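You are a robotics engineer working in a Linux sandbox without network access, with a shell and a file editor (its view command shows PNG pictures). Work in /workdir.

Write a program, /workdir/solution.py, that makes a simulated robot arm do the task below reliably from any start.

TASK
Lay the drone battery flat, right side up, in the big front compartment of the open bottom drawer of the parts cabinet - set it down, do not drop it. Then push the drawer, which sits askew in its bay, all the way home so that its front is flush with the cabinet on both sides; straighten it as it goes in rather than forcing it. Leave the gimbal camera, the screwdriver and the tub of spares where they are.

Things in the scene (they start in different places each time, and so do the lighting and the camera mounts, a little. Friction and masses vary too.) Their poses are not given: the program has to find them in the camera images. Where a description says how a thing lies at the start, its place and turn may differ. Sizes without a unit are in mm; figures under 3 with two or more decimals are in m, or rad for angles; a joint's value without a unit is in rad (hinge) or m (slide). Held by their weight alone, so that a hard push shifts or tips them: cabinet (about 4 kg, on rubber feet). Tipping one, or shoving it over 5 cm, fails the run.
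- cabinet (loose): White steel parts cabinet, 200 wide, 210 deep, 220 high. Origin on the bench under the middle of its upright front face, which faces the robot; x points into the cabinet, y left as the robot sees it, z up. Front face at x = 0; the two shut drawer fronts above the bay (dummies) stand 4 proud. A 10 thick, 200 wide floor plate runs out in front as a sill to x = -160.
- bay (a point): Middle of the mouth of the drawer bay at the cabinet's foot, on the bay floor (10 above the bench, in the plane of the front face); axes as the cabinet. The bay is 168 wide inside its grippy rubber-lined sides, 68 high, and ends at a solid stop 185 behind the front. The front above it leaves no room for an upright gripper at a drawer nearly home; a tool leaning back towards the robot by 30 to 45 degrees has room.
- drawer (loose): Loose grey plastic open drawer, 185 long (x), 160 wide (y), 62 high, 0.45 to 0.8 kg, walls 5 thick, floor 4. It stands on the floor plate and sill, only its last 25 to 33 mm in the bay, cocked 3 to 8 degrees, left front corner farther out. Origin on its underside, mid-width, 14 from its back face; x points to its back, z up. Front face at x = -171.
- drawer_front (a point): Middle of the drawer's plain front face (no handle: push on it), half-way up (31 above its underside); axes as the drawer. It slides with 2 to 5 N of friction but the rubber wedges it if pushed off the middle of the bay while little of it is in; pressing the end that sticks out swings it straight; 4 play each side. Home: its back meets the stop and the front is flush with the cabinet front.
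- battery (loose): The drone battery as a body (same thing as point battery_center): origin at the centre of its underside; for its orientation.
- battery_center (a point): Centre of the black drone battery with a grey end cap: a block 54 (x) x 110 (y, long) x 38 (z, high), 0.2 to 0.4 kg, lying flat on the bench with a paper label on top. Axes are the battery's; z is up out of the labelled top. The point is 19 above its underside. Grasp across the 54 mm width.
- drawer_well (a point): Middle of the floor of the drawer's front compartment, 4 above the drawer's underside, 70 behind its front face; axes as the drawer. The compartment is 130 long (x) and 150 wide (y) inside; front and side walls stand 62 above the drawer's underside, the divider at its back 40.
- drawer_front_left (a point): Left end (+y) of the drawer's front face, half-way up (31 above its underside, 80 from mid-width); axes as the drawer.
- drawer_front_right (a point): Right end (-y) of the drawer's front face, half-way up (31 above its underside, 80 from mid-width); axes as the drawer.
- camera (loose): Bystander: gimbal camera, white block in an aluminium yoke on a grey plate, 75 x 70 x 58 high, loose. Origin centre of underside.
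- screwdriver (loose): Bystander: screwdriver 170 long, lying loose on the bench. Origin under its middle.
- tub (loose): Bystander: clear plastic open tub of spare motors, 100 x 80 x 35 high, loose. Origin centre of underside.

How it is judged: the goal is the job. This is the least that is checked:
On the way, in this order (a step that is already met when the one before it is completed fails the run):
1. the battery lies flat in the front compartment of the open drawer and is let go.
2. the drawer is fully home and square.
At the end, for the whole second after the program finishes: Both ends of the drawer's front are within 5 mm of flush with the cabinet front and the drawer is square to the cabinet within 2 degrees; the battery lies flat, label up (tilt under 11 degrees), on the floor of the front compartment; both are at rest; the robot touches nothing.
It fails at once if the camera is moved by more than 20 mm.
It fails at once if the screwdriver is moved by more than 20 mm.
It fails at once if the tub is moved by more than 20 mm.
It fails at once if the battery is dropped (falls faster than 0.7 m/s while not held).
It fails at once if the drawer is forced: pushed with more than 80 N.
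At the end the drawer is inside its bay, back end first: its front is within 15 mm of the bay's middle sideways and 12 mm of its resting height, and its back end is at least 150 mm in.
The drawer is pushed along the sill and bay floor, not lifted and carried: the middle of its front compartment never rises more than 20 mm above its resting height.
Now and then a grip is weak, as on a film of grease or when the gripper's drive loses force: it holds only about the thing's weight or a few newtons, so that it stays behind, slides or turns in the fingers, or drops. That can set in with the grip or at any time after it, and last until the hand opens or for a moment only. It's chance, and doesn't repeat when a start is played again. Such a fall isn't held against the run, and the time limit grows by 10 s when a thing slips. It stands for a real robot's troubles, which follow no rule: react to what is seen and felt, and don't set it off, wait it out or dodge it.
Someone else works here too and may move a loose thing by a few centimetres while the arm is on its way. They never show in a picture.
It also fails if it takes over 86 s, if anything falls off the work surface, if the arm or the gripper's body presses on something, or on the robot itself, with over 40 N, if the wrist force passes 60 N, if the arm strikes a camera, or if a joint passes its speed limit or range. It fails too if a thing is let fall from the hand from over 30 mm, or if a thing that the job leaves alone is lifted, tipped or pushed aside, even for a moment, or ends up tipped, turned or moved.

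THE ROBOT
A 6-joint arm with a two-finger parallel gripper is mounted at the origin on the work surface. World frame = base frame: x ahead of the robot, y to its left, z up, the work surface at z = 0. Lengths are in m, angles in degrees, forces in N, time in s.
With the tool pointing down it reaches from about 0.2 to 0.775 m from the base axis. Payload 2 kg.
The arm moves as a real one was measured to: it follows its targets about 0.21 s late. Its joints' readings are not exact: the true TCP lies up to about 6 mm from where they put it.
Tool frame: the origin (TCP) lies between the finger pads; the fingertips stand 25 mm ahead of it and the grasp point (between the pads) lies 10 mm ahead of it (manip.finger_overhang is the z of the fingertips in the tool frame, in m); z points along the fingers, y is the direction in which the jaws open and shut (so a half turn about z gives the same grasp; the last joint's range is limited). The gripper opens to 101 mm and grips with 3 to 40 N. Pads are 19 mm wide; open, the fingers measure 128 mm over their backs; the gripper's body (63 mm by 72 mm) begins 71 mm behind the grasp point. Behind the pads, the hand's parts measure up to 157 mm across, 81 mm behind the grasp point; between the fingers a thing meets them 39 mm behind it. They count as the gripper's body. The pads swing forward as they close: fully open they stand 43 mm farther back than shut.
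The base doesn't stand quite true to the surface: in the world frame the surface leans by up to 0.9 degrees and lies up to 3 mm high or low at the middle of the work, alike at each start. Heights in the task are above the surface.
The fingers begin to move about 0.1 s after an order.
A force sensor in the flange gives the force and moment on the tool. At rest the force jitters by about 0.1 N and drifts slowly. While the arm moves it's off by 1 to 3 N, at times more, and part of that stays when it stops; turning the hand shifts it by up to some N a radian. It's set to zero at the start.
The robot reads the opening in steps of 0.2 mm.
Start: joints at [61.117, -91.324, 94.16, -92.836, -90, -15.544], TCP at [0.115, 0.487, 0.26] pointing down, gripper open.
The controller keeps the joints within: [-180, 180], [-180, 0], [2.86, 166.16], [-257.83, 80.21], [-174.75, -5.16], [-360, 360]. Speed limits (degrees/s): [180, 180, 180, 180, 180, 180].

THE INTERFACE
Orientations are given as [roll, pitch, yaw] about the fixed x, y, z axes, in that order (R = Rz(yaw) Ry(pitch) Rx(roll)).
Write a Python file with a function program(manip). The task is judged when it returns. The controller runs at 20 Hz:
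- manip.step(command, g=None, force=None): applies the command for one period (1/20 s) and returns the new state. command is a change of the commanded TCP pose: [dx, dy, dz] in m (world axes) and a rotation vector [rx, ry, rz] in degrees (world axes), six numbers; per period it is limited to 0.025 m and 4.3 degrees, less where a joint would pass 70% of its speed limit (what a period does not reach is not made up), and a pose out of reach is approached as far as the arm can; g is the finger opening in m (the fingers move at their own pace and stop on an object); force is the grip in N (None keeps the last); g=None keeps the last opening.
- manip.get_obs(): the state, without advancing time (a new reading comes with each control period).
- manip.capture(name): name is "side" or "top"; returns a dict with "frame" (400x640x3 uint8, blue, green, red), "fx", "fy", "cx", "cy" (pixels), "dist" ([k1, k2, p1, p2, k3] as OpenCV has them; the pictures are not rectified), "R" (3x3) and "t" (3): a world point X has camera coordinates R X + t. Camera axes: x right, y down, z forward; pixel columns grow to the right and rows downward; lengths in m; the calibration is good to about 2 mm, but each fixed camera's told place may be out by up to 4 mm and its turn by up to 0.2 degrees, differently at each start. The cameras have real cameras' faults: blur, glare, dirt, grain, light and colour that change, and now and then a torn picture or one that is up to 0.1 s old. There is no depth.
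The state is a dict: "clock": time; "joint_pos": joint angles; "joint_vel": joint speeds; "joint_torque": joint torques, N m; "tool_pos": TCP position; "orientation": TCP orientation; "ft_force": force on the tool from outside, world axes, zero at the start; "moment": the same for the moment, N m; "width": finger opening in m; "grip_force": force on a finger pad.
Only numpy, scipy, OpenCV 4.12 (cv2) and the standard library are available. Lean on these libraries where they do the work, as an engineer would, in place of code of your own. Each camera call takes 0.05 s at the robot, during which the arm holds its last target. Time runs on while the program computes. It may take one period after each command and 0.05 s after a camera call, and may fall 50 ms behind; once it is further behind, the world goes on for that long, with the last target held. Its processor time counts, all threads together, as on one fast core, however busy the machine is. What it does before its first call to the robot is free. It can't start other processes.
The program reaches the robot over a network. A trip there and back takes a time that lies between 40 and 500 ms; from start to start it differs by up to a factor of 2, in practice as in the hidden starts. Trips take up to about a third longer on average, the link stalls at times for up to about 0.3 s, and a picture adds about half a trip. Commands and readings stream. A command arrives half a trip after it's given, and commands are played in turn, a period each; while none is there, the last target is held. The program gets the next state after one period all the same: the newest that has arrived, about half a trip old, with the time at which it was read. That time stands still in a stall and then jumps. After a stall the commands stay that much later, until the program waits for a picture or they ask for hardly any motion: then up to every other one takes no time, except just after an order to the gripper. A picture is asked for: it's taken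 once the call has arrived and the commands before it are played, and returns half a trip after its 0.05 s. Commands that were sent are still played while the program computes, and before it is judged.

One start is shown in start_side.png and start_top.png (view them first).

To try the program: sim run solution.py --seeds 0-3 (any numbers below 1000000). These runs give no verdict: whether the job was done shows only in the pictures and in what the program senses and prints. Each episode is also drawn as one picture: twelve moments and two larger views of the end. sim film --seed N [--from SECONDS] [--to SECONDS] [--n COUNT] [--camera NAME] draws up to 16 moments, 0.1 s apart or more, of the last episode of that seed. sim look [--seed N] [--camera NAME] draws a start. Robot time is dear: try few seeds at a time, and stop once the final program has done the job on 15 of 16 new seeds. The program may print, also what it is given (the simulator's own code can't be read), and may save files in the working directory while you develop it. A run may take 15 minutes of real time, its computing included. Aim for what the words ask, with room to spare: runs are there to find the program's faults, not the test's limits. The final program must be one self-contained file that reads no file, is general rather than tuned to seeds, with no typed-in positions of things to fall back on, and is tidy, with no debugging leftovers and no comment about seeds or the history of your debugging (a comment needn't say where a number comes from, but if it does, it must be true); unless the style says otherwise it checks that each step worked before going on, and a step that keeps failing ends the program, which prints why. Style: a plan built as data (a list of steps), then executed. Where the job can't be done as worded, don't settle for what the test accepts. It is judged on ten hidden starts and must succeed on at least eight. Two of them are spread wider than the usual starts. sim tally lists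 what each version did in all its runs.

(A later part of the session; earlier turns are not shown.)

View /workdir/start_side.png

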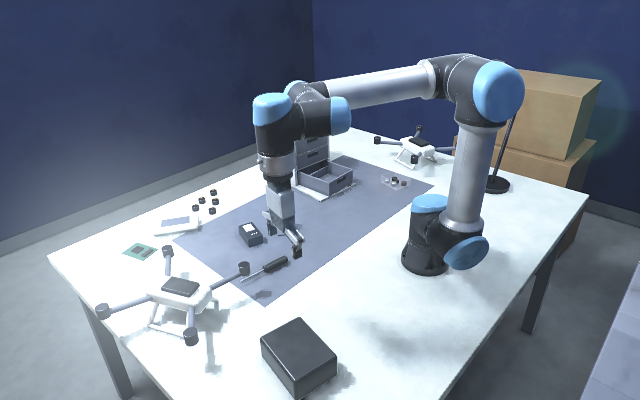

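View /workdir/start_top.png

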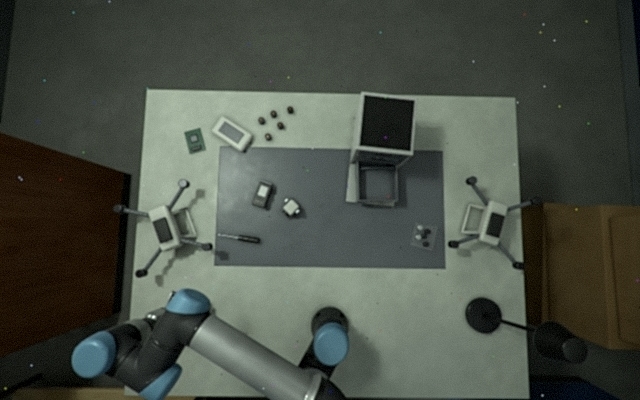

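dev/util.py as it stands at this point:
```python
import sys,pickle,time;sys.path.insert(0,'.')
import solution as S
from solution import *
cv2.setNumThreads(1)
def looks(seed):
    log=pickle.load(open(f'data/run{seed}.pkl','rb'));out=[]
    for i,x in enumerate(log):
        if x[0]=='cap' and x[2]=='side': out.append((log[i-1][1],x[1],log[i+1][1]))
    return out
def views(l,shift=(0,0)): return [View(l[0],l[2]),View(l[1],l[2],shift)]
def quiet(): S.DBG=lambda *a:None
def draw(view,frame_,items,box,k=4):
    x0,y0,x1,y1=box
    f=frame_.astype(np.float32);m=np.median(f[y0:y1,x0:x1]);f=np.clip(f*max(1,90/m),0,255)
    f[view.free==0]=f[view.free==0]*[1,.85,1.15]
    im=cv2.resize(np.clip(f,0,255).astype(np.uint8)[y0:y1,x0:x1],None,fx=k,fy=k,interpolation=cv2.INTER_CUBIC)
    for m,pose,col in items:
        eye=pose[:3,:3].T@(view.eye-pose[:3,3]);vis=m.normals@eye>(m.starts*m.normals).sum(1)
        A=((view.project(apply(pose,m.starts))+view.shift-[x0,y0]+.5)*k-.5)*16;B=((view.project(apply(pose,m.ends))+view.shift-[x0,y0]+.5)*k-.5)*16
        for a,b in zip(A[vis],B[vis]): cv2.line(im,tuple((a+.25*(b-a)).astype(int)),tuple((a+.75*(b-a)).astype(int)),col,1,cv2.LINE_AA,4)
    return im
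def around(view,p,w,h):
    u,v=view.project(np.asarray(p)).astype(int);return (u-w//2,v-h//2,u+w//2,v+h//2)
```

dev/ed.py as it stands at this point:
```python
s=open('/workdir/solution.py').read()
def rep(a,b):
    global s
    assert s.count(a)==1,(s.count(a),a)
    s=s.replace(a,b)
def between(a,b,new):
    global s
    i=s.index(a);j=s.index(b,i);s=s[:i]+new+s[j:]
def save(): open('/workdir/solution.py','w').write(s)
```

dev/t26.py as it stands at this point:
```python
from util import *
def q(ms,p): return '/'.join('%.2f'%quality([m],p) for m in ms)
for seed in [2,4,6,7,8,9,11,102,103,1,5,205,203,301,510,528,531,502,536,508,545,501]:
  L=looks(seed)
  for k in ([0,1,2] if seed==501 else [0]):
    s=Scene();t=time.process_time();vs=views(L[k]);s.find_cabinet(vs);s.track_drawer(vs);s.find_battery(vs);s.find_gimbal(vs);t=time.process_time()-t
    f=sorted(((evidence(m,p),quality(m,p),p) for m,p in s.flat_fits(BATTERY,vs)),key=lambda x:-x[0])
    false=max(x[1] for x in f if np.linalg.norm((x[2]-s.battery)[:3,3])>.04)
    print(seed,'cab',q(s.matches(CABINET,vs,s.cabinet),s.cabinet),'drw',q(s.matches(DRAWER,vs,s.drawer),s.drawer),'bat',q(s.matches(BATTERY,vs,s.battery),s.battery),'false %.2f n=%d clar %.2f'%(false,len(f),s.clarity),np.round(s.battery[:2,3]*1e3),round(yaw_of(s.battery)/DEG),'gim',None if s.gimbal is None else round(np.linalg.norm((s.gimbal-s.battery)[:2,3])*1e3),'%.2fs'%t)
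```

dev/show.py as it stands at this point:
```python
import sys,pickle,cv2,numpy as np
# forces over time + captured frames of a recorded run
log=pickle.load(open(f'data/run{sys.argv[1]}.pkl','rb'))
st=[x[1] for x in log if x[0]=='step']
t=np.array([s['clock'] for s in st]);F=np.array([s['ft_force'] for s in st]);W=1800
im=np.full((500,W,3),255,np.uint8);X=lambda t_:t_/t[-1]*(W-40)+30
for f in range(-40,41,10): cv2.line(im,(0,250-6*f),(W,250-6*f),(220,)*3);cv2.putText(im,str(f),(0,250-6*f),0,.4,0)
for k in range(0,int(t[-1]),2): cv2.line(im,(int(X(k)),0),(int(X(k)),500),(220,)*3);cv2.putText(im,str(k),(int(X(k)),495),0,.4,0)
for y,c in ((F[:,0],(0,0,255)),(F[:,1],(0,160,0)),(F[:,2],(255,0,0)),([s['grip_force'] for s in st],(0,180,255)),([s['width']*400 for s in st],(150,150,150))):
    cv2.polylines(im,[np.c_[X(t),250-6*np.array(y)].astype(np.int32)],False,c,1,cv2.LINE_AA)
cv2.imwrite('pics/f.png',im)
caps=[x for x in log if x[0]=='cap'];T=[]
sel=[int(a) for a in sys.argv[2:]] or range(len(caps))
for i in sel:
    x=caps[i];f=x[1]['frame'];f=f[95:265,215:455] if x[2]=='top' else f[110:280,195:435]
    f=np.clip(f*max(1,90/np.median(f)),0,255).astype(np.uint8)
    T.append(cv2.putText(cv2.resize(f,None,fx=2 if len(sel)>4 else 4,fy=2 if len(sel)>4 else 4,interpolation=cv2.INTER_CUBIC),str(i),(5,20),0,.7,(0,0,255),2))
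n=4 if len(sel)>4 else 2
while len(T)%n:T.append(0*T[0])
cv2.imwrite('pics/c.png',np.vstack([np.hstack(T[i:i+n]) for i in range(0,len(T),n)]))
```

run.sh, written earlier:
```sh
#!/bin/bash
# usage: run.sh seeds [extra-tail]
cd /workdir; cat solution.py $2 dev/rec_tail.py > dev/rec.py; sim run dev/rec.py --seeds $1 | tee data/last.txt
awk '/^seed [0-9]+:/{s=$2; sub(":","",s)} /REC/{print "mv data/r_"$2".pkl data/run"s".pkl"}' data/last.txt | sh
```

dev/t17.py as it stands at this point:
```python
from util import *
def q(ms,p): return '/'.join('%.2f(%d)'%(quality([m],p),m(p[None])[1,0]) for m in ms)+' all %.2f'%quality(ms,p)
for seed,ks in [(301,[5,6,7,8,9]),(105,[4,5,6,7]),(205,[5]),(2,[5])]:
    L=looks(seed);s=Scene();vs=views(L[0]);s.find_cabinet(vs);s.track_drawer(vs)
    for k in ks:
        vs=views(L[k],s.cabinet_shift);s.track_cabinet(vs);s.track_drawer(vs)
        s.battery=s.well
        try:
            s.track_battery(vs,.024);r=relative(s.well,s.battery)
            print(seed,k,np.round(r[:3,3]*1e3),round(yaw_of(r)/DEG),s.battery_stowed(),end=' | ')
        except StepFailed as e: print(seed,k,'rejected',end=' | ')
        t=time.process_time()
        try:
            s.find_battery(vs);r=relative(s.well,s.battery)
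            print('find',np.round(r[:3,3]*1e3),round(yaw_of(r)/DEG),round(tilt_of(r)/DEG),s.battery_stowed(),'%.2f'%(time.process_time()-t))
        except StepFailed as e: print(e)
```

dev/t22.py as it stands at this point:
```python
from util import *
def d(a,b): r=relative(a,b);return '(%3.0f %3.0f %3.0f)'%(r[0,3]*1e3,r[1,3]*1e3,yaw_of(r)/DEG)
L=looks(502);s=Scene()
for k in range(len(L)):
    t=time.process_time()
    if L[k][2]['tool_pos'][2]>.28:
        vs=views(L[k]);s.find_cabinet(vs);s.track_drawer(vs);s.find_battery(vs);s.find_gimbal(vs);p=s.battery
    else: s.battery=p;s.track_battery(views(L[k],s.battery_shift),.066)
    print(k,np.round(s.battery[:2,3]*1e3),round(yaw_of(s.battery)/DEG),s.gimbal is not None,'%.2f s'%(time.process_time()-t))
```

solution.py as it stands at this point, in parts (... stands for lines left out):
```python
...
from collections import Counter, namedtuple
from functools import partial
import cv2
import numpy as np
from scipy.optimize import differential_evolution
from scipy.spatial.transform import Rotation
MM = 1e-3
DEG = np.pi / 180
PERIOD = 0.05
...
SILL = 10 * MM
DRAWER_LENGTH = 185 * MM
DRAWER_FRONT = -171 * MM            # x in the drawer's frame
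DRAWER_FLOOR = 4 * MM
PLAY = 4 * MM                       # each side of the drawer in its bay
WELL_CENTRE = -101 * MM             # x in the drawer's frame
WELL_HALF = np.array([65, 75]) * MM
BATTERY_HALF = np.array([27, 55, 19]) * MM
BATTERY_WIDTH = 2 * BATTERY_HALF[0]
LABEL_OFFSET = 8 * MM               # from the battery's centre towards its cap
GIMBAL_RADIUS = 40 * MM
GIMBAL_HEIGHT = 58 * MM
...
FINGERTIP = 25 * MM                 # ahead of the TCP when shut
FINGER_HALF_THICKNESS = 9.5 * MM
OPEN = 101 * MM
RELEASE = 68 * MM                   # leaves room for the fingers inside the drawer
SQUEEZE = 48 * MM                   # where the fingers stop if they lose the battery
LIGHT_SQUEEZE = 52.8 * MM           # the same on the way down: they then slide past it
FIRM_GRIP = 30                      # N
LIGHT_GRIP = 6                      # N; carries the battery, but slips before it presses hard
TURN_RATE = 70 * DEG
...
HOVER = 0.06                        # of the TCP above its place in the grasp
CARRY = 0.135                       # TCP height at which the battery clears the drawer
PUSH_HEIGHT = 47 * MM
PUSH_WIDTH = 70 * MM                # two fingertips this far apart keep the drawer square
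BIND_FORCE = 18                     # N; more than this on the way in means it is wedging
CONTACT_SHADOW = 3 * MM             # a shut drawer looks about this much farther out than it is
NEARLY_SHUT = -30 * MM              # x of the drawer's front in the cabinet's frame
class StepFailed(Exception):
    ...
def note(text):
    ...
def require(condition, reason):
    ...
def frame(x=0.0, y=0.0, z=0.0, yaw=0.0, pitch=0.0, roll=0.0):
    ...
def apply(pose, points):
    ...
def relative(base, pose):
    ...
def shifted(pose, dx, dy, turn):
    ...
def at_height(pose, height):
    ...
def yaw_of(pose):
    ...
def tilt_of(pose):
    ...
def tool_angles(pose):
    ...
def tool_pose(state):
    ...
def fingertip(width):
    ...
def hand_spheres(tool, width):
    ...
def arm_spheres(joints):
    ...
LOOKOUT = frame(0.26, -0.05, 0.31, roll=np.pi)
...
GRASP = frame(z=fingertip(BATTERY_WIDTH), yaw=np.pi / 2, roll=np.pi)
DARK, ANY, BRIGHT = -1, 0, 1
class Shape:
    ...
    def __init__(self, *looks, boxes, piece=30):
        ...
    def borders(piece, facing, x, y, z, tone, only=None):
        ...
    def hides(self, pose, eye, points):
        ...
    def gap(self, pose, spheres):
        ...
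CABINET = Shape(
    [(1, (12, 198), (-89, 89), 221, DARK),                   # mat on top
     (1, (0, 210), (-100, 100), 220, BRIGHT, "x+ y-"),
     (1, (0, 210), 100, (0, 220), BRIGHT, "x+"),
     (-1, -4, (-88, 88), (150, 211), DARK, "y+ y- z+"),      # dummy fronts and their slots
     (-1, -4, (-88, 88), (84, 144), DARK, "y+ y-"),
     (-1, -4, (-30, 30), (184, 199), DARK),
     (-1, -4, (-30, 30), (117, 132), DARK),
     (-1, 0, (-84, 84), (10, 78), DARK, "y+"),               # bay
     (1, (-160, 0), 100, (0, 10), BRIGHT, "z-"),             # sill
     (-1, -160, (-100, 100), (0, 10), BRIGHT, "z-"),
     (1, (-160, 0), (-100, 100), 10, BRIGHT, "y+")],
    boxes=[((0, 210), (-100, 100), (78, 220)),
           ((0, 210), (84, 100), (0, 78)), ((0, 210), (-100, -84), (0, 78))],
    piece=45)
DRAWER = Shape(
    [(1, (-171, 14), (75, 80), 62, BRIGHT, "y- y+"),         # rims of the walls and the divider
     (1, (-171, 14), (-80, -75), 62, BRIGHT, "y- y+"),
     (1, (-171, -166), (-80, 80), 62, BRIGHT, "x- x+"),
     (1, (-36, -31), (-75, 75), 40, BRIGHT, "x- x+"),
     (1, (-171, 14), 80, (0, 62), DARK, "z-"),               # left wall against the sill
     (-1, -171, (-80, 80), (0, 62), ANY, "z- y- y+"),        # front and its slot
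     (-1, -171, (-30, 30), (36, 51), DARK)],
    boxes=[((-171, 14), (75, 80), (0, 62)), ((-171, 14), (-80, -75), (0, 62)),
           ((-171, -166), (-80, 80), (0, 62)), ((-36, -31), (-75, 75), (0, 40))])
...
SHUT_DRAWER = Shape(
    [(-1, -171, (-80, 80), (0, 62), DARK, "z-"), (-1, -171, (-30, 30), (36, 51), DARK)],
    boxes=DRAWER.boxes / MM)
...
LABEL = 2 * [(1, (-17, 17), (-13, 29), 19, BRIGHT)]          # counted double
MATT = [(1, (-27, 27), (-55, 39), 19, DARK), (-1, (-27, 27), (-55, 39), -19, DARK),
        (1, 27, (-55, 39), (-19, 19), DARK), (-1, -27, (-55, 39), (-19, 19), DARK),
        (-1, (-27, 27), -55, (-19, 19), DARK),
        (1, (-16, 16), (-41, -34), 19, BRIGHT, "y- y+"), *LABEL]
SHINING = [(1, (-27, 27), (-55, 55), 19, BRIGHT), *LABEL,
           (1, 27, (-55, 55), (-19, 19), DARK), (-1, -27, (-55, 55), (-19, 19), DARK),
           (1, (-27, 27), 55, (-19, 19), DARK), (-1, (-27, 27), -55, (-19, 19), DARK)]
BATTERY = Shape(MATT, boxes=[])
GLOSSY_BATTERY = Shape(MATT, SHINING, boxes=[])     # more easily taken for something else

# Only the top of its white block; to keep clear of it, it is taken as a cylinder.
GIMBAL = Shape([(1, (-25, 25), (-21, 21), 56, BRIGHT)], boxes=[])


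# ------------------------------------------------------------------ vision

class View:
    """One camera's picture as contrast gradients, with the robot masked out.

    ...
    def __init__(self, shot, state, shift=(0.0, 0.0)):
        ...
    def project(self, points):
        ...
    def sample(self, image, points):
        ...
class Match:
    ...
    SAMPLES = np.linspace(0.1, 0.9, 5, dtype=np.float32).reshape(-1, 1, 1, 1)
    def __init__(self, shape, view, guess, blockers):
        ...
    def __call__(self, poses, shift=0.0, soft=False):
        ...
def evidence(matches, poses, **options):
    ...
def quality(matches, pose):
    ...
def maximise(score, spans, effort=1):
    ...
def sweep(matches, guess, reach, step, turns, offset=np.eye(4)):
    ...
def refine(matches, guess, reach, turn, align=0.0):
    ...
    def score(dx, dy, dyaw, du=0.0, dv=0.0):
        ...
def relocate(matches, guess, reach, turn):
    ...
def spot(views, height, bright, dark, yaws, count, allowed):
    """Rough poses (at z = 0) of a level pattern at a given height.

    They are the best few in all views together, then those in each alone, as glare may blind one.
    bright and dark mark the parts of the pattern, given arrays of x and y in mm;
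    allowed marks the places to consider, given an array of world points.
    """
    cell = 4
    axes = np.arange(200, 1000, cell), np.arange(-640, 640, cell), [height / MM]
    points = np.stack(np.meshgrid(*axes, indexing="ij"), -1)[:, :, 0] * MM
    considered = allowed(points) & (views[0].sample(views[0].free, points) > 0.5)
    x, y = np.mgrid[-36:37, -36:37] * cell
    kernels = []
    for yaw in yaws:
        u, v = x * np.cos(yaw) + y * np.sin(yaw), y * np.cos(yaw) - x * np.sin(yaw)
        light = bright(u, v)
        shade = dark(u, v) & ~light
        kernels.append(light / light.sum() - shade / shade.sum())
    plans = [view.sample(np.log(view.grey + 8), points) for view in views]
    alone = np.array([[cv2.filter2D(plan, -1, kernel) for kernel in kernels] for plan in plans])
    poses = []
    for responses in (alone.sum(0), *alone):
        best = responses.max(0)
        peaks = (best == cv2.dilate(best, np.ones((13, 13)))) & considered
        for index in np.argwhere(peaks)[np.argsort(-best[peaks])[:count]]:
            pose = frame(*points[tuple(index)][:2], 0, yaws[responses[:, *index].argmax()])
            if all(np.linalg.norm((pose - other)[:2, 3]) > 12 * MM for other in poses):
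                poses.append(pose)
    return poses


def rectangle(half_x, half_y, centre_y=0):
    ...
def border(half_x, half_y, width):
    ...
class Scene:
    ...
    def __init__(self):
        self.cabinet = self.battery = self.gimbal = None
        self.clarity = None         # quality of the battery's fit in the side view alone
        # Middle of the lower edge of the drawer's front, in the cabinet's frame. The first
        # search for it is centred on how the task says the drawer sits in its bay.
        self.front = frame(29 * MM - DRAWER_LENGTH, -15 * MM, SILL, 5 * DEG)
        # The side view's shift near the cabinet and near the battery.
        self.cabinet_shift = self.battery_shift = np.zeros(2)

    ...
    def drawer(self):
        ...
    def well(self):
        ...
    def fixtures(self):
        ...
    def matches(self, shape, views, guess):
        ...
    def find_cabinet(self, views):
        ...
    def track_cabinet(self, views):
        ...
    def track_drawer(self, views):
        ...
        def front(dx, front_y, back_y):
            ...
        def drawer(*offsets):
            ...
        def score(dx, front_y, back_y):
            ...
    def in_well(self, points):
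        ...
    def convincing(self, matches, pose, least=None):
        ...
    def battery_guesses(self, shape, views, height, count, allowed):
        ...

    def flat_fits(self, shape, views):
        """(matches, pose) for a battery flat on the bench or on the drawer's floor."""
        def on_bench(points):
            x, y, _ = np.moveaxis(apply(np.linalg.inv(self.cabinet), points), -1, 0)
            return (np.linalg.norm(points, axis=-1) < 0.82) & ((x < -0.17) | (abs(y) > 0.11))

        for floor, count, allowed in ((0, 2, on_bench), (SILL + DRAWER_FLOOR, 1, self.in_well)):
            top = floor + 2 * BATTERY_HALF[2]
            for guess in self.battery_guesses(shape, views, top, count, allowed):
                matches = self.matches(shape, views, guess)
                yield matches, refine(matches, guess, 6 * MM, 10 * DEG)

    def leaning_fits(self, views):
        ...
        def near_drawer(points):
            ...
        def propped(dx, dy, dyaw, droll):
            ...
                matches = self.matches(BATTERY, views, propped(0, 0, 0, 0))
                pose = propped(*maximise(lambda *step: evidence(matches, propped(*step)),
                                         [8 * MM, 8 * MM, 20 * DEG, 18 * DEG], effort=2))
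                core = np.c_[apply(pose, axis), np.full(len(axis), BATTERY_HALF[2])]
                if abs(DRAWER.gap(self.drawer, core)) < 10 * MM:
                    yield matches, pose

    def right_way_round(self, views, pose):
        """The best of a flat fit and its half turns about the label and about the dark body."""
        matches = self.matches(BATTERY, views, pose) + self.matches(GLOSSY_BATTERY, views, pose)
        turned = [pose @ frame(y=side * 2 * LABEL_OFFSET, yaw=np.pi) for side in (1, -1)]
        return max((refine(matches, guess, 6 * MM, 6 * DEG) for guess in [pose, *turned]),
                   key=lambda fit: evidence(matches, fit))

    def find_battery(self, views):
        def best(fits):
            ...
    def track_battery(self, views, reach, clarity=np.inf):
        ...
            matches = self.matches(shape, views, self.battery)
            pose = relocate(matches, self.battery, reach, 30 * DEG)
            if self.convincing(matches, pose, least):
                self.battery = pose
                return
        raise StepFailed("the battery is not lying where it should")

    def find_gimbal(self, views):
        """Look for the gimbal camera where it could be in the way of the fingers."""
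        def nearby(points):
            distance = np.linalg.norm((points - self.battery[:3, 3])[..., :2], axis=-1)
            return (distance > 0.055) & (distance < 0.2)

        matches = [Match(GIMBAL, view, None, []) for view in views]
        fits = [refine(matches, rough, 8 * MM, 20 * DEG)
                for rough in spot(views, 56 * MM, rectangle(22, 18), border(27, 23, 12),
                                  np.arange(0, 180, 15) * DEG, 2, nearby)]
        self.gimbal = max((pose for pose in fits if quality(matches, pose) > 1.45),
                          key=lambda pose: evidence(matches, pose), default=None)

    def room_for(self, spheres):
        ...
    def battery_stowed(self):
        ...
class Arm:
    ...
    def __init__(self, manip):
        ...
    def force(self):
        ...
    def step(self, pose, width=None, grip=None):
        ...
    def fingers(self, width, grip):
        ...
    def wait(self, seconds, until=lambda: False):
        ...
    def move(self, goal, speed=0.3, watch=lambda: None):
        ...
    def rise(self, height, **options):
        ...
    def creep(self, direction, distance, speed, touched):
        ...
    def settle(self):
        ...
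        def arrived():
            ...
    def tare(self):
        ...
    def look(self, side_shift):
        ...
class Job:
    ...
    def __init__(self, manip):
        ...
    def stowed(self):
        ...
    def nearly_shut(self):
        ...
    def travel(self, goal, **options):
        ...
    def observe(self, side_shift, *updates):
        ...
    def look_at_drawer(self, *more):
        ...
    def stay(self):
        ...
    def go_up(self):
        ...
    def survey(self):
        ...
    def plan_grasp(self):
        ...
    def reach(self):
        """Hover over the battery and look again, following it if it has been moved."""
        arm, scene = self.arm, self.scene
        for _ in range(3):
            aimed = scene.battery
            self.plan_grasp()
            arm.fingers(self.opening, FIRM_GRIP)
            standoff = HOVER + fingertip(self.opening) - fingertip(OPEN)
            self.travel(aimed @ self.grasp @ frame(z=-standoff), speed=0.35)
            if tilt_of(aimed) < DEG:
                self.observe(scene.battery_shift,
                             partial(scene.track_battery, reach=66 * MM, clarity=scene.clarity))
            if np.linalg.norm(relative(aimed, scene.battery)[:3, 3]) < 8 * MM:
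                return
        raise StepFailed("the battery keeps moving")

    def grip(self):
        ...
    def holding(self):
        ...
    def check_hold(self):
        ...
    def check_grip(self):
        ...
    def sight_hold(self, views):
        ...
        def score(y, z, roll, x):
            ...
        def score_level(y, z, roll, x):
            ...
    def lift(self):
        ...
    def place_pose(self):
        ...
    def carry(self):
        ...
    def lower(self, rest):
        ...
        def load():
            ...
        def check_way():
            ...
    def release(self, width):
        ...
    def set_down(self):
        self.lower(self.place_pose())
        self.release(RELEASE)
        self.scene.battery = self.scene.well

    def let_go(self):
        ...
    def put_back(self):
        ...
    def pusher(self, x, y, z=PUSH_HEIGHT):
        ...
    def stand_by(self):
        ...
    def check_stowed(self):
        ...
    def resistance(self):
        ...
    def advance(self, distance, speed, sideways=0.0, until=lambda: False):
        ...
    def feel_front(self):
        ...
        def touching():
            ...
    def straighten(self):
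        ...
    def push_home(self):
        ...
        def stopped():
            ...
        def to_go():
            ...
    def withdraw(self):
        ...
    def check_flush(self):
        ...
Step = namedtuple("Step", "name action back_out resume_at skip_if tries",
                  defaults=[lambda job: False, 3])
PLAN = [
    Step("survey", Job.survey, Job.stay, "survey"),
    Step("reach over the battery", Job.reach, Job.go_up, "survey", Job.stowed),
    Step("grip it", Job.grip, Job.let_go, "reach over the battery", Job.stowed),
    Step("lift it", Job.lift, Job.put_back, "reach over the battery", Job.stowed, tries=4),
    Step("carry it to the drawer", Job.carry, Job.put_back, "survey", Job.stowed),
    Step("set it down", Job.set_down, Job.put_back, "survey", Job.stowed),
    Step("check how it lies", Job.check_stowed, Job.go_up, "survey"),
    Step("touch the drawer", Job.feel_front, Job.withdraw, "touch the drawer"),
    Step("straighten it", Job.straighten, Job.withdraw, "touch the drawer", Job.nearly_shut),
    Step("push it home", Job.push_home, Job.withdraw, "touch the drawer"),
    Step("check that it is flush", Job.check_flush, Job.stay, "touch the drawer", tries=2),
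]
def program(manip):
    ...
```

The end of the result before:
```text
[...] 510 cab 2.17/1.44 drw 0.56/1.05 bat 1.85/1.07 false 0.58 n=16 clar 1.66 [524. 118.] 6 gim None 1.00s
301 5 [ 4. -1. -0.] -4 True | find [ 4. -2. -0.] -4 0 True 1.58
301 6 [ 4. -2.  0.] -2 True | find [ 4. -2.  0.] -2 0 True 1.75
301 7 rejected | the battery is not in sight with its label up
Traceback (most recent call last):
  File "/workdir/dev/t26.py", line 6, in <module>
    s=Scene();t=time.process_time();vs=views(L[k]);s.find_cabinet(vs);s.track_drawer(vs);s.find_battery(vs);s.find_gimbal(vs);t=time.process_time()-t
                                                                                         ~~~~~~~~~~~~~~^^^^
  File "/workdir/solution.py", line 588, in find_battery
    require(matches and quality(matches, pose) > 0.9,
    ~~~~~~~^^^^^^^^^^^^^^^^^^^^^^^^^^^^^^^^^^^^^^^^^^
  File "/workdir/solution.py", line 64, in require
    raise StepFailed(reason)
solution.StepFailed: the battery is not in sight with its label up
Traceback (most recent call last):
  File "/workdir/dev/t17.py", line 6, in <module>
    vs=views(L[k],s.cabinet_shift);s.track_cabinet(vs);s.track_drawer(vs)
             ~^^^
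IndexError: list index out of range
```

```bash
cd /workdir && sed -i 's/(301,\[5,6,7,8,9\])/(301,[5])/' dev/t17.py && cat > dev/t27.py <<'E'
from util import *
def q(ms,p): return '/'.join('%.2f(%d)'%(quality([m],p),m(p[None])[1,0]) for m in ms)+' all %.2f ev %d'%(quality(ms,p),evidence(ms,p))
seed=int(sys.argv[1]);L=looks(seed);s=Scene()
vs=views(L[0]);s.find_cabinet(vs);s.track_drawer(vs);print(np.round(s.cabinet[:3,3]*1e3),s.cabinet_shift)
def on_bench(points):
    x, y, _ = np.moveaxis(apply(np.linalg.inv(s.cabinet), points), -1, 0)
    return (np.linalg.norm(points, axis=-1) < 0.82) & ((x < -0.17) | (abs(y) > 0.11))
print([tuple(np.round(p[:2,3]*1e3).astype(int).tolist()) for p in spot(vs,.038,rectangle(15,19),rectangle(27,47,-16),np.arange(0,360,30)*DEG,2,on_bench)])
for sh in (BATTERY,GLOSSY_BATTERY):
    f=sorted(s.flat_fits(sh,vs),key=lambda f:-evidence(*f))
    for m,p in f[:4]: print(np.round(p[:3,3]*1e3),round(yaw_of(p)/DEG),q(m,p))
    m,p=f[0];p=s.right_way_round(vs,p);print('  ->',np.round(p[:3,3]*1e3),round(yaw_of(p)/DEG),q(m,p))
E
python3 dev/t27.py 528
```

```text
[ 596. -114.    0.] [ 0.04740226 -0.97505669]
[(252, -548), (276, -640), (636, -244), (740, -280)]
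[ 573. -151.   33.] 142 0.12(190)/0.75(169) all 0.42 ev 150
[ 564. -162.   33.] -21 0.24(165)/0.90(121) all 0.52 ev 147
[455. -80.  33.] -71 0.40(198)/0.19(112) all 0.33 ev 101
[ 285. -649.   19.] 38 0.32(224)/0.00(0) all 0.32 ev 71
  -> [ 567. -148.   33.] 148 0.13(190)/0.61(170) all 0.36 ev 128
[ 568. -151.   33.] 151 0.19(196)/1.20(162) all 0.65 ev 233
[ 559. -156.   33.] -39 0.10(171)/1.37(144) all 0.68 ev 215
[470. -88.  33.] 90 0.43(228)/0.86(111) all 0.57 ev 192
[465. -86.  33.] -90 0.39(221)/0.92(111) all 0.57 ev 189
  -> [ 569. -151.   33.] 151 0.19(196)/1.20(162) all 0.65 ev 233
```

```bash
cd /workdir/dev && python3 - <<'E'
from ed import *
rep('''    considered = allowed(points) & (views[0].sample(views[0].free, points) > 0.5)
''','''    masks = [allowed(points) & (view.sample(view.free, points) > 0.5) for view in views]
''')
rep('''    for responses in (alone.sum(0), *alone):
''','''    for responses, mask in zip([alone.sum(0), *alone], [masks[0], *masks]):
''')
rep('''np.ones((13, 13)))) & considered''','''np.ones((13, 13)))) & mask''')
rep('''((0, 2, on_bench), (SILL''','''((0, 3, on_bench), (SILL''')
rep('''            pose = frame(*points[tuple(index)][:2], 0, yaws[responses[:, *index].argmax()])
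''','''            pose = frame(*points[row, column, :2], 0, yaws[responses[:, row, column].argmax()])
''')
rep('''        for index in np.argwhere(peaks)''','''        for row, column in np.argwhere(peaks)''')
rep('''np.arange(0, 180, 15) * DEG, 2, nearby)''','''np.arange(0, 180, 15) * DEG, 3, nearby)''')
save()
E
cd ..; python3 dev/t26.py; python3 dev/t17.py;python3 dev/t22.py
```

```text
2 cab 2.38/1.71 drw 0.99/1.34 bat 1.62/1.99 false 1.07 n=16 clar 1.99 [538. 399.] 44 gim 150 1.10s
4 cab 2.25/1.95 drw 0.64/0.85 bat 2.00/1.86 false 0.85 n=20 clar 1.86 [388. 231.] -129 gim None 1.12s
6 cab 2.11/1.99 drw 0.46/1.05 bat 1.81/2.18 false 0.65 n=18 clar 2.18 [612. 278.] -6 gim 170 1.15s
7 cab 2.08/2.37 drw 0.83/1.43 bat 1.93/1.70 false 0.79 n=18 clar 1.71 [484. 159.] 162 gim 198 1.10s
8 cab 2.52/2.08 drw 0.64/1.20 bat 1.85/1.80 false 0.81 n=14 clar 1.80 [534. 191.] -88 gim None 1.02s
9 cab 2.39/1.57 drw 0.82/0.74 bat 2.09/1.90 false 0.82 n=16 clar 1.90 [568. 340.] -40 gim 156 1.17s
11 cab 2.49/2.37 drw 0.63/1.39 bat 1.91/1.89 false 0.67 n=16 clar 1.89 [487. 176.] -154 gim 125 1.10s
102 cab 1.91/1.83 drw 0.42/1.30 bat 1.86/2.09 false 0.55 n=14 clar 2.09 [384. 331.] 15 gim 163 1.07s
103 cab 2.43/2.47 drw 0.65/0.89 bat 1.76/1.90 false 0.80 n=20 clar 1.90 [517. 190.] -74 gim 197 1.29s
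1 cab 2.64/2.52 drw 0.76/1.21 bat 2.00/2.20 false 0.66 n=18 clar 2.20 [477. 118.] 34 gim None 1.19s
5 cab 2.67/1.86 drw 0.90/0.99 bat 1.63/1.84 false 0.61 n=16 clar 1.84 [660. 200.] -30 gim None 1.23s
205 cab 2.01/1.69 drw 0.78/0.63 bat 2.13/1.96 false 0.67 n=20 clar 1.69 [426. 140.] 87 gim None 1.25s
203 cab 2.70/2.44 drw 0.78/1.03 bat 1.83/1.86 false 0.74 n=18 clar 1.86 [557. 355.] -22 gim 99 1.12s
301 cab 1.63/1.43 drw 0.31/1.18 bat 1.61/1.70 false 0.79 n=18 clar 1.70 [579. 374.] -119 gim None 1.19s
510 cab 2.17/1.44 drw 0.56/1.05 bat 1.85/1.07 false 0.98 n=22 clar 1.66 [524. 118.] 6 gim None 1.20s
528 cab 1.91/2.15 drw 0.57/1.42 bat 0.79/2.16 false 0.56 n=22 clar 2.16 [607. 387.] 41 gim None 1.25s
531 cab 1.99/2.03 drw 0.49/0.71 bat 2.00/1.64 false 0.67 n=16 clar 1.64 [464. 140.] 39 gim None 1.05s
502 cab 2.54/0.76 drw 0.89/0.64 bat 1.82/1.14 false 0.76 n=16 clar 1.39 [524. 349.] 47 gim 121 1.20s
536 cab 2.12/1.10 drw 0.77/0.49 bat 2.30/0.84 false 0.82 n=16 clar 1.27 [486. 160.] 132 gim 153 1.07s
508 cab 1.88/1.74 drw 0.35/1.41 bat 1.55/1.38 false 0.70 n=18 clar 1.44 [677. 185.] 118 gim 128 1.14s
545 cab 2.41/1.93 drw 0.67/0.98 bat 1.32/1.96 false 0.69 n=18 clar 1.96 [400. 306.] -59 gim None 1.22s
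501 cab 2.12/0.67 drw 0.47/0.48 bat 2.03/0.61 false 0.78 n=24 clar 0.68 [461. 211.] -125 gim 166 1.30s
501 cab 2.13/0.59 drw 0.49/0.40 bat 2.03/0.58 false 0.75 n=24 clar 0.66 [461. 211.] -126 gim 165 1.37s
501 cab 2.12/0.51 drw 0.50/0.39 bat 2.04/0.60 false 0.77 n=24 clar 0.67 [462. 211.] -125 gim 166 1.36s
301 5 [ 4. -1. -0.] -4 True | find [ 4. -2. -0.] -4 0 True 2.14
105 4 rejected | find [-1. 32. 28.] -2 35 False 2.54
105 5 rejected | find [-2. 33. 28.] -1 35 False 2.88
105 6 rejected | find [-2. 33. 28.] -2 35 False 2.70
105 7 rejected | find [-1. 33. 28.] -1 34 False 2.74
205 5 [ 6. -1.  0.] 0 True | find [ 6. -1.  0.] 0 0 True 0.81
2 5 [6. 4. 0.] -2 True | find [6. 3. 0.] -1 0 True 0.65
0 [524. 349.] 47 True 1.22 s
1 [525. 328.] 46 True 0.40 s
2 [527. 326.] 49 True 1.33 s
Traceback (most recent call last):
  File "/workdir/dev/t22.py", line 8, in <module>
    else: s.battery=p;s.track_battery(views(L[k],s.battery_shift),.066)
                      ~~~~~~~~~~~~~~~^^^^^^^^^^^^^^^^^^^^^^^^^^^^^^^^^^
  File "/workdir/solution.py", line 601, in track_battery
    raise StepFailed("the battery is not lying where it should")
solution.StepFailed: the battery is not lying where it should
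```

```bash
cd /workdir/dev && python3 - <<'E'
from ed import *
between('''    def right_way_round(self''','''    def find_gimbal(''','''    def accept_flat(self, views, pose):
        """Settle which way round a flat fit lies and whether it shines; keep it if it convinces."""
        matt, glossy = (self.matches(shape, views, pose) for shape in (BATTERY, GLOSSY_BATTERY))
        turned = [pose @ frame(y=side * 2 * LABEL_OFFSET, yaw=np.pi) for side in (1, -1)]
        pose = max((refine(matt + glossy, guess, 6 * MM, 6 * DEG) for guess in [pose, *turned]),
                   key=lambda fit: evidence(matt + glossy, fit))
        shining = evidence(glossy, pose) > 1.12 * evidence(matt, pose)
        matches, least = (glossy, 1.3) if shining else (matt, None)
        pose = refine(matches, pose, 4 * MM, 4 * DEG, align=1.5)
        if not self.convincing(matches, pose, least):
            views[-1].shift = self.cabinet_shift.copy()
            return False
        self.battery, self.battery_shift = pose, views[-1].shift.copy()
        least = min(0.7 * quality(glossy[-1:], pose), 1.15)     # later only the side view sees it
        self.battery_looks = [(GLOSSY_BATTERY, least)] if shining else USUAL_LOOKS
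        return True

    def find_battery(self, views):
        def best(fits):
            return max(fits, key=lambda fit: evidence(*fit), default=(None, None))

        for shape in (BATTERY, GLOSSY_BATTERY):
            matches, pose = best(self.flat_fits(shape, views))
            if matches and self.accept_flat(views, pose):
                return
        matches, pose = best(self.leaning_fits(views))
        require(matches and quality(matches, pose) > 0.9,
                "the battery is not in sight with its label up")
        self.battery, self.battery_shift = pose, self.cabinet_shift

    def track_battery(self, views, reach):
        for shape, least in self.battery_looks:
            matches = self.matches(shape, views, self.battery)
            pose = relocate(matches, self.battery, reach, 30 * DEG)
            if self.convincing(matches, pose, least):
                self.battery = pose
                return
        raise StepFailed("the battery is not lying where it should")

''')
rep('''        self.clarity = None         # quality of the battery's fit in the side view alone
''','''        self.battery_looks = USUAL_LOOKS
''')
rep('''                self.observe(scene.battery_shift,
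                             partial(scene.track_battery, reach=66 * MM, clarity=scene.clarity))
''','''                self.observe(scene.battery_shift, partial(scene.track_battery, reach=66 * MM))
''')
rep('''        self.scene.battery = self.scene.well
''','''        self.scene.battery, self.scene.battery_looks = self.scene.well, USUAL_LOOKS
''')
rep('''GLOSSY_BATTERY = Shape(MATT, SHINING, boxes=[])     # more easily taken for something else
''','''GLOSSY_BATTERY = Shape(MATT, SHINING, boxes=[])
# The shapes to track it by, in turn. The glossy one is more easily taken for something else,
# so it has a higher least quality of its own.
USUAL_LOOKS = [(BATTERY, None), (GLOSSY_BATTERY, 1.15)]
''')
save()
E
cd ..; awk 'length>100' solution.py; cat > dev/t26.py <<'E'
from util import *
def q(ms,p): return '/'.join('%.2f'%quality([m],p) for m in ms)
def d(a,b): r=relative(a,b);return '(%3.0f %3.0f %3.0f)'%(r[0,3]*1e3,r[1,3]*1e3,yaw_of(r)/DEG)
for seed in [2,4,6,7,8,9,11,102,103,1,5,205,203,301,510,528,531,502,536,508,545,501]:
  L=looks(seed)
  for k in ([0,1,2] if seed==501 else [0]):
    s=Scene();t=time.process_time();vs=views(L[k]);s.find_cabinet(vs);s.track_drawer(vs);s.find_battery(vs);s.find_gimbal(vs);t=time.process_time()-t
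    sh,least=s.battery_looks[0];p=s.battery
    r=[seed,'glossy %.2f'%least if least else 'matt','bat',q(s.matches(sh,vs,s.battery),s.battery),np.round(s.battery[:2,3]*1e3),round(yaw_of(s.battery)/DEG),'dshift',np.round(s.battery_shift-s.cabinet_shift,1),'gim',None if s.gimbal is None else round(np.linalg.norm((s.gimbal-s.battery)[:2,3])*1e3),'%.2fs'%t]
    vs=views(L[1],s.battery_shift)[-1 if seed==501 else 0:];s.track_battery(vs,.066)
    print(*r,'hov',d(p,s.battery),'%.2f'%quality(s.matches(sh,vs,s.battery),s.battery))
E
python3 dev/t26.py; python3 dev/t17.py
```

```text
2 matt bat 1.62/1.99 [538. 399.] 44 dshift [0.1 0.7] gim 150 1.10s hov (  6 -18  -1) 1.99
4 matt bat 2.00/1.86 [388. 231.] -129 dshift [0.9 0.5] gim None 1.25s hov (  0   1  -1) 1.90
6 matt bat 1.81/2.18 [612. 278.] -6 dshift [-0.4  0.6] gim 170 1.24s hov (  1  -1  -1) 2.21
7 matt bat 1.93/1.70 [484. 159.] 162 dshift [-0.3  0.2] gim 198 1.23s hov ( -0  -0   2) 1.70
8 matt bat 1.85/1.80 [534. 191.] -88 dshift [0.5 0.5] gim None 1.15s hov (-13  10   2) 1.82
9 matt bat 2.09/1.90 [568. 340.] -40 dshift [1.1 0.8] gim 156 1.22s hov ( -8 -21  -1) 1.92
11 matt bat 1.91/1.89 [487. 176.] -154 dshift [-0.   0.2] gim 125 1.10s hov ( -0   2  -3) 1.86
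102 matt bat 1.86/2.09 [384. 331.] 15 dshift [0.4 0.3] gim 163 1.15s hov (-22  15   0) 2.01
103 matt bat 1.76/1.90 [517. 190.] -74 dshift [0.5 0.3] gim 197 1.36s hov ( 17  -5  -0) 1.90
1 matt bat 2.00/2.20 [477. 118.] 34 dshift [0.2 0. ] gim None 1.33s hov ( -0  -0   1) 2.10
5 matt bat 1.63/1.84 [660. 200.] -30 dshift [0.4 0.6] gim None 1.36s hov (  0  -0  -0) 1.83
205 matt bat 2.13/1.96 [426. 140.] 87 dshift [0.2 0.2] gim None 1.42s hov (-21   1   2) 1.87
203 matt bat 1.83/1.86 [557. 355.] -22 dshift [-0.1 -0.3] gim 99 1.22s hov (-21  14  -4) 1.80
301 matt bat 1.61/1.70 [579. 374.] -119 dshift [-0.4  0.7] gim None 1.26s hov (-20  11  -1) 2.10
510 glossy 1.15 bat 2.10/1.78 [524. 117.] 8 dshift [0.8 0.1] gim None 1.32s hov (  0  -0   1) 1.81
528 matt bat 0.79/2.16 [607. 387.] 41 dshift [-0.3  0.4] gim None 1.37s hov ( -0  -0  -1) 2.16
531 matt bat 2.00/1.64 [464. 140.] 39 dshift [0.1 0.3] gim None 1.14s hov ( -1   0  -0) 1.52
502 glossy 1.03 bat 1.82/1.47 [524. 348.] 49 dshift [-1.1  0.8] gim 121 1.36s hov (-15 -14  -0) 1.39
536 glossy 0.97 bat 2.30/1.39 [486. 160.] 131 dshift [-0.7  0.2] gim 151 1.18s hov (-34  -2  -1) 1.64
508 glossy 1.07 bat 2.01/1.53 [677. 185.] 114 dshift [-0.5 -0.7] gim 129 1.19s hov ( 20  26   1) 1.75
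545 matt bat 1.32/1.96 [400. 306.] -59 dshift [0.4 0.7] gim None 1.24s hov (  4  21  -1) 1.90
501 glossy 0.74 bat 2.03/1.06 [461. 211.] -126 dshift [1.2 0.1] gim 167 1.44s hov (  0  -0   0) 1.03
501 glossy 0.72 bat 2.03/1.03 [461. 211.] -125 dshift [1.2 0.1] gim 167 1.56s hov (  0   0  -0) 1.03
501 glossy 0.74 bat 2.04/1.05 [462. 211.] -125 dshift [1.3 0.1] gim 167 1.55s hov ( -0  -1  -0) 1.03
301 5 [ 4. -1. -0.] -4 True | find [ 4. -2. -0.] -4 0 True 2.13
105 4 rejected | find [-1. 32. 28.] -2 35 False 2.63
105 5 rejected | find [-2. 33. 28.] -1 35 False 2.83
105 6 rejected | find [-2. 33. 28.] -2 35 False 2.85
105 7 rejected | find [-1. 33. 28.] -1 34 False 2.83
205 5 [ 6. -1.  0.] 0 True | find [ 6. -1.  0.] 0 0 True 0.80
2 5 [6. 4. 0.] -2 True | find [9. 6. 0.] 5 0 True 0.69
```

```bash
cd /workdir && dev/run.sh 501,515,546,526 2>&1 | grep -v "REC"
```

```text
seed 501: ran (63.03 s, 3.99 s of it while the program computed)
  peaks (forces smoothed over 0.04 s; joint_speed as a share of its limit): {'wrist_N': 13.69, 'joint_speed': 0.52}
  printed:
      0.0 s: survey
      2.9 s: reach over the battery
      7.1 s: grip it
     10.0 s: lift it
             failed: the battery has slipped between the pads
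     18.6 s: reach over the battery
     20.2 s: grip it
     23.1 s: lift it
             failed: the battery has slipped between the pads
     32.7 s: reach over the battery
     34.4 s: grip it
     37.5 s: lift it
             failed: the battery has slipped between the pads
     47.2 s: reach over the battery
     49.0 s: grip it
     51.8 s: lift it
             failed: the battery has slipped between the pads
    Giving up: 'lift it' failed 4 times; the battery has slipped between the pads.
seed 515: ran (47.57 s, 2.3 s of it while the program computed)
  peaks (forces smoothed over 0.04 s; joint_speed as a share of its limit): {'wrist_N': 25.0, 'joint_speed': 0.53}
  printed:
      0.0 s: survey
      2.9 s: reach over the battery
      7.0 s: grip it
      9.8 s: lift it
     12.1 s: carry it to the drawer
     17.6 s: set it down
     24.4 s: check how it lies
             the battery lies (9, -6) mm from the middle of the compartment
     28.3 s: touch the drawer
     31.2 s: straighten it
     33.6 s: push it home
     41.9 s: check that it is flush
             the front stands out 0 mm
    Done: the battery lies in the drawer and the drawer is home.
seed 546: ran (52.14 s, 2.5 s of it while the program computed)
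  peaks (forces smoothed over 0.04 s; joint_speed as a share of its limit): {'wrist_N': 28.91, 'joint_speed': 0.52}
  printed:
      0.0 s: survey
      3.0 s: reach over the battery
      7.7 s: grip it
     10.5 s: lift it
     13.0 s: carry it to the drawer
     18.6 s: set it down
     24.2 s: check how it lies
             the battery lies (2, -15) mm from the middle of the compartment
     28.3 s: touch the drawer
     31.3 s: straighten it
     33.9 s: push it home
     46.4 s: check that it is flush
             the front stands out 0 mm
    Done: the battery lies in the drawer and the drawer is home.
seed 526: ran (46.79 s, 2.62 s of it while the program computed)
  peaks (forces smoothed over 0.04 s; joint_speed as a share of its limit): {'wrist_N': 21.11, 'joint_speed': 0.52}; upsets: ['battery was moved 27 mm at 5.2 s']
  printed:
      0.0 s: survey
      2.7 s: reach over the battery
      8.0 s: grip it
     10.5 s: lift it
     12.6 s: carry it to the drawer
     16.5 s: set it down
     21.5 s: check how it lies
             the battery lies (5, -7) mm from the middle of the compartment
     24.9 s: touch the drawer
     27.9 s: straighten it
     30.5 s: push it home
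     41.5 s: check that it is flush
             the front stands out 0 mm
    Done: the battery lies in the drawer and the drawer is home.
seed 501 drawn, picture: /workdir/pics/film_72_501.png
seed 515 drawn, picture: /workdir/pics/film_72_515.png
seed 526 drawn, picture: /workdir/pics/film_72_526.png
seed 546 drawn, picture: /workdir/pics/film_72_546.png
4 run
```

```bash
cd /workdir && cat > dev/t28.py <<'E'
from util import *
def fit(sh,s,vs,held):
    ms=s.matches(sh,vs,held)
    sc=lambda y,z,r,x:evidence(ms,held@frame(x,y,z,roll=r))
    sl=lambda y,z,r,x:sc(y,z,r,x)-3*((x/.003)**2+(z/.003)**2+(r/3/DEG)**2)
    lv=maximise(sl,[.016,.007,6*DEG,.007],3);ak=maximise(sc,[.02,.025,70*DEG,.005],6)
    a,b=float(sc(*lv)),float(sc(*ak))
    return a,b,lv[0]*1e3,ak[2]/DEG,b>1.35*a+20
hit=np.zeros((2,4));n=0
for seed in [2,4,6,7,8,9,11,102,103,205,301,510,528,531,502,536,508,545,515,526,546,501]:
    L=looks(seed);s=Scene();vs=views(L[0]);s.find_cabinet(vs);s.track_drawer(vs);s.find_battery(vs)
    out=[];g=None
    for k,l in enumerate(L):
        if not(l[2]['grip_force']>15 and abs(l[2]['width']-.054)<.003): continue
        tool=tool_pose(l[2])
        if g is None: g=max((GRASP,GRASP@frame(yaw=np.pi)),key=lambda g:relative(s.battery@g,tool)[0,0])
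        vs=views(l,s.battery_shift if tool[1,3]>.05 else s.cabinet_shift);held=tool@np.linalg.inv(g)
        out.append(' g '.join('%3d/%3d y%3d r%3d %d'%fit(sh,s,vs,held) for sh in (BATTERY,GLOSSY_BATTERY)))
        if len(out)<=2:
          n+=1
          for i,sh in enumerate((BATTERY,GLOSSY_BATTERY)):
            for j,r in enumerate((-45,-25,25,45)): hit[i,j]+=fit(sh,s,vs,held@frame(roll=r*DEG))[-1]
    print('%3d'%seed,'  ||  '.join(out[:3]))
print(hit,n)
E
python3 dev/t28.py; python3 dev/show.py 501 4 5
```

View /workdir/pics/c.png

```text
  2 291/290 y  2 r -1 0 g 319/335 y -5 r -7 0  ||  274/279 y  8 r -4 0 g 396/414 y 14 r-28 0
  4 510/511 y  2 r  2 0 g 510/472 y  2 r 43 0  ||  280/274 y 11 r -2 0 g 278/313 y 15 r-35 0
  6 304/305 y -1 r -2 0 g 304/305 y -1 r -2 0  ||  297/298 y  4 r -2 0 g 297/367 y  5 r-32 0
  7 294/296 y  0 r  0 0 g 319/322 y -1 r  1 0  ||  192/194 y  4 r -1 0 g 350/363 y 13 r-27 0
  8 297/302 y  4 r  3 0 g 356/363 y  0 r  2 0  ||  268/269 y  4 r -1 0 g 268/269 y  3 r -1 0
  9 350/350 y  0 r -1 0 g 350/350 y  0 r -1 0  ||  311/312 y  5 r -2 0 g 360/420 y 12 r-40 0
 11 408/408 y  4 r  0 0 g 408/408 y  3 r  0 0  ||  211/214 y  6 r -3 0 g 269/277 y  9 r-44 0
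102 420/421 y  0 r -2 0 g 424/424 y -3 r -4 0  ||  204/210 y  9 r -2 0 g 321/399 y 13 r-27 0
103 346/347 y  3 r  0 0 g 360/362 y  4 r  2 0  ||  288/289 y 15 r  0 0 g 304/364 y 15 r-32 0
205 238/241 y -1 r -5 0 g 287/288 y -1 r  0 0  ||  137/139 y  5 r -3 0 g 260/260 y  8 r -3 0
301 359/358 y -1 r  1 0 g 359/359 y  0 r  1 0  ||  123/148 y  5 r-38 0 g 235/307 y 15 r-36 0
510 175/178 y  2 r-16 0 g 304/306 y -2 r -1 0  ||  113/134 y  0 r-19 0 g 208/265 y  0 r-28 0
528 319/324 y  3 r -1 0 g 396/401 y -9 r -6 0  ||  247/249 y  5 r -2 0 g 328/404 y  6 r-31 0
531 275/281 y -3 r-37 0 g 385/393 y -4 r -7 0  ||  290/291 y  7 r -1 0 g 364/396 y 10 r-30 0
502 136/180 y-10 r-53 0 g 335/336 y-14 r -3 0  ||  179/182 y  2 r -5 0 g 348/354 y  5 r -4 0
536 198/200 y 14 r  0 0 g 379/379 y  9 r  0 0  ||  212/202 y 15 r-23 0 g 352/439 y 15 r-38 0
508 206/208 y -1 r -3 0 g 349/353 y -4 r -5 0  ||  220/223 y  5 r -4 0 g 378/379 y  9 r  0 0
545 372/372 y  1 r  0 0 g 372/372 y  0 r  0 0  ||  269/269 y 11 r -1 0 g 318/371 y 15 r-38 0
515 339/342 y-15 r  1 0 g 339/342 y-15 r  1 0  ||  193/194 y-15 r  0 0 g 192/221 y-15 r-21 0
526 368/369 y -2 r -2 0 g 374/387 y -3 r -7 0  ||  140/143 y  5 r 16 0 g 181/203 y  4 r-31 0
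546 296/345 y -4 r 59 0 g 296/345 y -4 r 59 0  ||  218/229 y  9 r -7 0 g 349/360 y 10 r -8 0
501 158/270 y  2 r 30 1 g 332/363 y  4 r 16 0  ||  157/266 y  3 r 30 1 g 321/349 y  5 r 18 0  ||  162/264 y  2 r 30 1 g 326/341 y  4 r 18 0
[[27. 18. 38. 38.]
 [21. 11. 27. 41.]] 44
```

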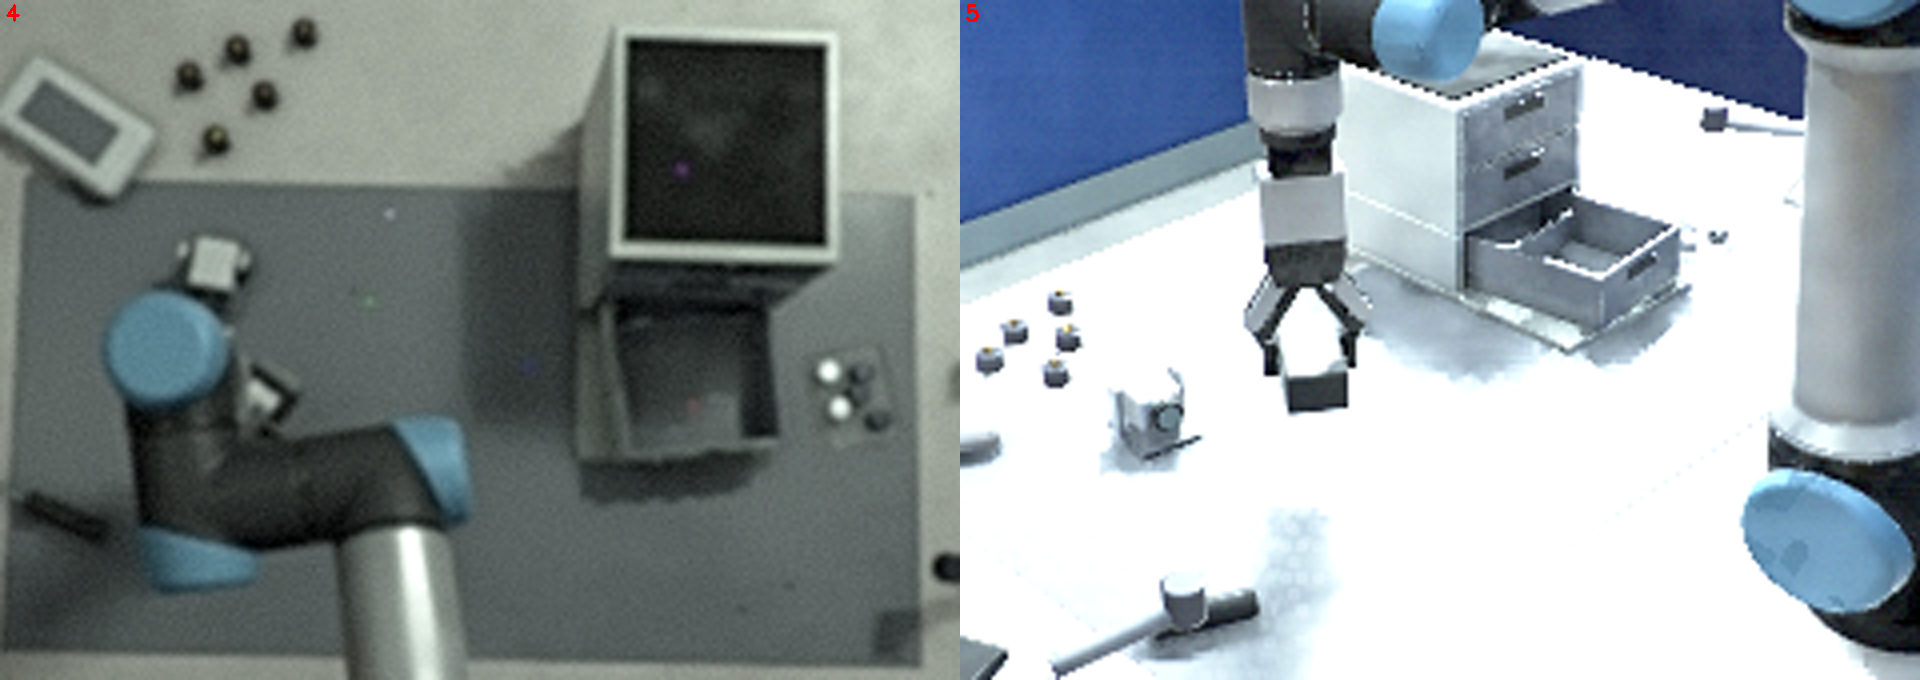

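```bash
cd /workdir && cat > dev/t29.py <<'E'
from util import *
def fit(s,vs,held):
    r=[]
    for sh in (BATTERY,GLOSSY_BATTERY):
        ms=s.matches(sh,vs,held)
        sc=lambda y,z,r,x:evidence(ms,held@frame(x,y,z,roll=r))
        sl=lambda y,z,r,x:sc(y,z,r,x)-3*((x/.003)**2+(z/.003)**2+(r/3/DEG)**2)
        lv=maximise(sl,[.016,.007,6*DEG,.007],3);r+=[float(sc(*lv)),lv[0]*1e3]
        if sh is BATTERY: r+=[float(sc(*maximise(sc,[.02,.025,70*DEG,.005],6)))]
    return r
hit=np.zeros((2,4));n=0
for seed in [301,510,528,531,502,536,508,545,515,526,546,203,205]:
    log=pickle.load(open(f'data/run{seed}.pkl','rb'))
    L=looks(seed);s=Scene();vs=views(L[0]);s.find_cabinet(vs);s.track_drawer(vs);s.find_battery(vs)
    ks=[i for i,l in enumerate(L) if l[2]['grip_force']>15 and abs(l[2]['width']-.054)<.003]
    for k in range(1,ks[0]): s.track_battery(views(L[k],s.battery_shift),.066)
    t0=tool_pose(L[ks[0]][2]);g=max((GRASP,GRASP@frame(yaw=np.pi)),key=lambda g:relative(s.battery@g,t0)[0,0])
    off=relative(s.battery,t0)[1,3];g=frame(y=off)@g
    out=[]
    for k,sft in zip(ks,(s.battery_shift,s.cabinet_shift)):
        vs=views(L[k],sft);held=tool_pose(L[k][2])@np.linalg.inv(g);a,y,b,c,yg=fit(s,vs,held);out.append('y %3.0f yg %3.0f'%(y,yg));n+=1
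        for j,r in enumerate((-45,-25,25,45)):
            a,y,b,c,yg=fit(s,vs,held@frame(roll=r*DEG));hit[:,j]+=[b>1.35*a+20,b>max(1.35*a+20,c)]
    st=[x[1] for x in log if x[0]=='step' and abs(x[1]['width']-.054)<.004 and x[1]['tool_pos'][1]<.05];low=tool_pose(min(st,key=lambda x:x['tool_pos'][2]))
    vs=views(L[ks[-1]+1],s.cabinet_shift);s.track_cabinet(vs);s.track_drawer(vs);s.battery=s.well;s.battery_looks=USUAL_LOOKS;s.track_battery(vs,.024)
    e=relative(low@np.linalg.inv(g),s.battery)[1,3]*1e3
    print(seed,'offset %3.0f'%(off*1e3),' | '.join(out),'| true in hand %3.0f  final %3.0f'%(e,relative(s.well,s.battery)[1,3]*1e3))
print(hit,n)
E
python3 dev/t29.py
```

```text
301 offset  -0 y  -1 yg  -2 | y   5 yg   4 | true in hand  -0  final  -1
510 offset   0 y   3 yg  -2 | y   0 yg   1 | true in hand  -0  final  -3
528 offset  -0 y   3 yg -10 | y   6 yg   7 | true in hand   3  final   2
531 offset   0 y  -4 yg  -4 | y   8 yg  11 | true in hand  -2  final  -4
502 offset   8 y  -3 yg  -5 | y  11 yg  14 | true in hand   4  final  -2
536 offset  -6 y   8 yg   3 | y  14 yg  16 | true in hand   9  final   9
508 offset  -1 y  -2 yg  -6 | y   5 yg   8 | true in hand   1  final  -2
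545 offset  -0 y   1 yg   1 | y  11 yg  16 | true in hand   5  final  -3
515 offset  24 y  -1 yg  -1 | y   3 yg   3 | true in hand  -4  final  -6
526 offset   0 y  -2 yg  -3 | y   5 yg   5 | true in hand  -5  final  -7
546 offset  -0 y  -5 yg  -5 | y   9 yg  10 | true in hand   3  final -14
203 offset  36 y  -4 yg  -4 | y  16 yg  16 | true in hand   4  final  -4
205 offset  -0 y  -3 yg  -2 | y   5 yg   8 | true in hand   4  final  -1
[[13.  7. 22. 23.]
 [ 8.  3. 18. 23.]] 26
```

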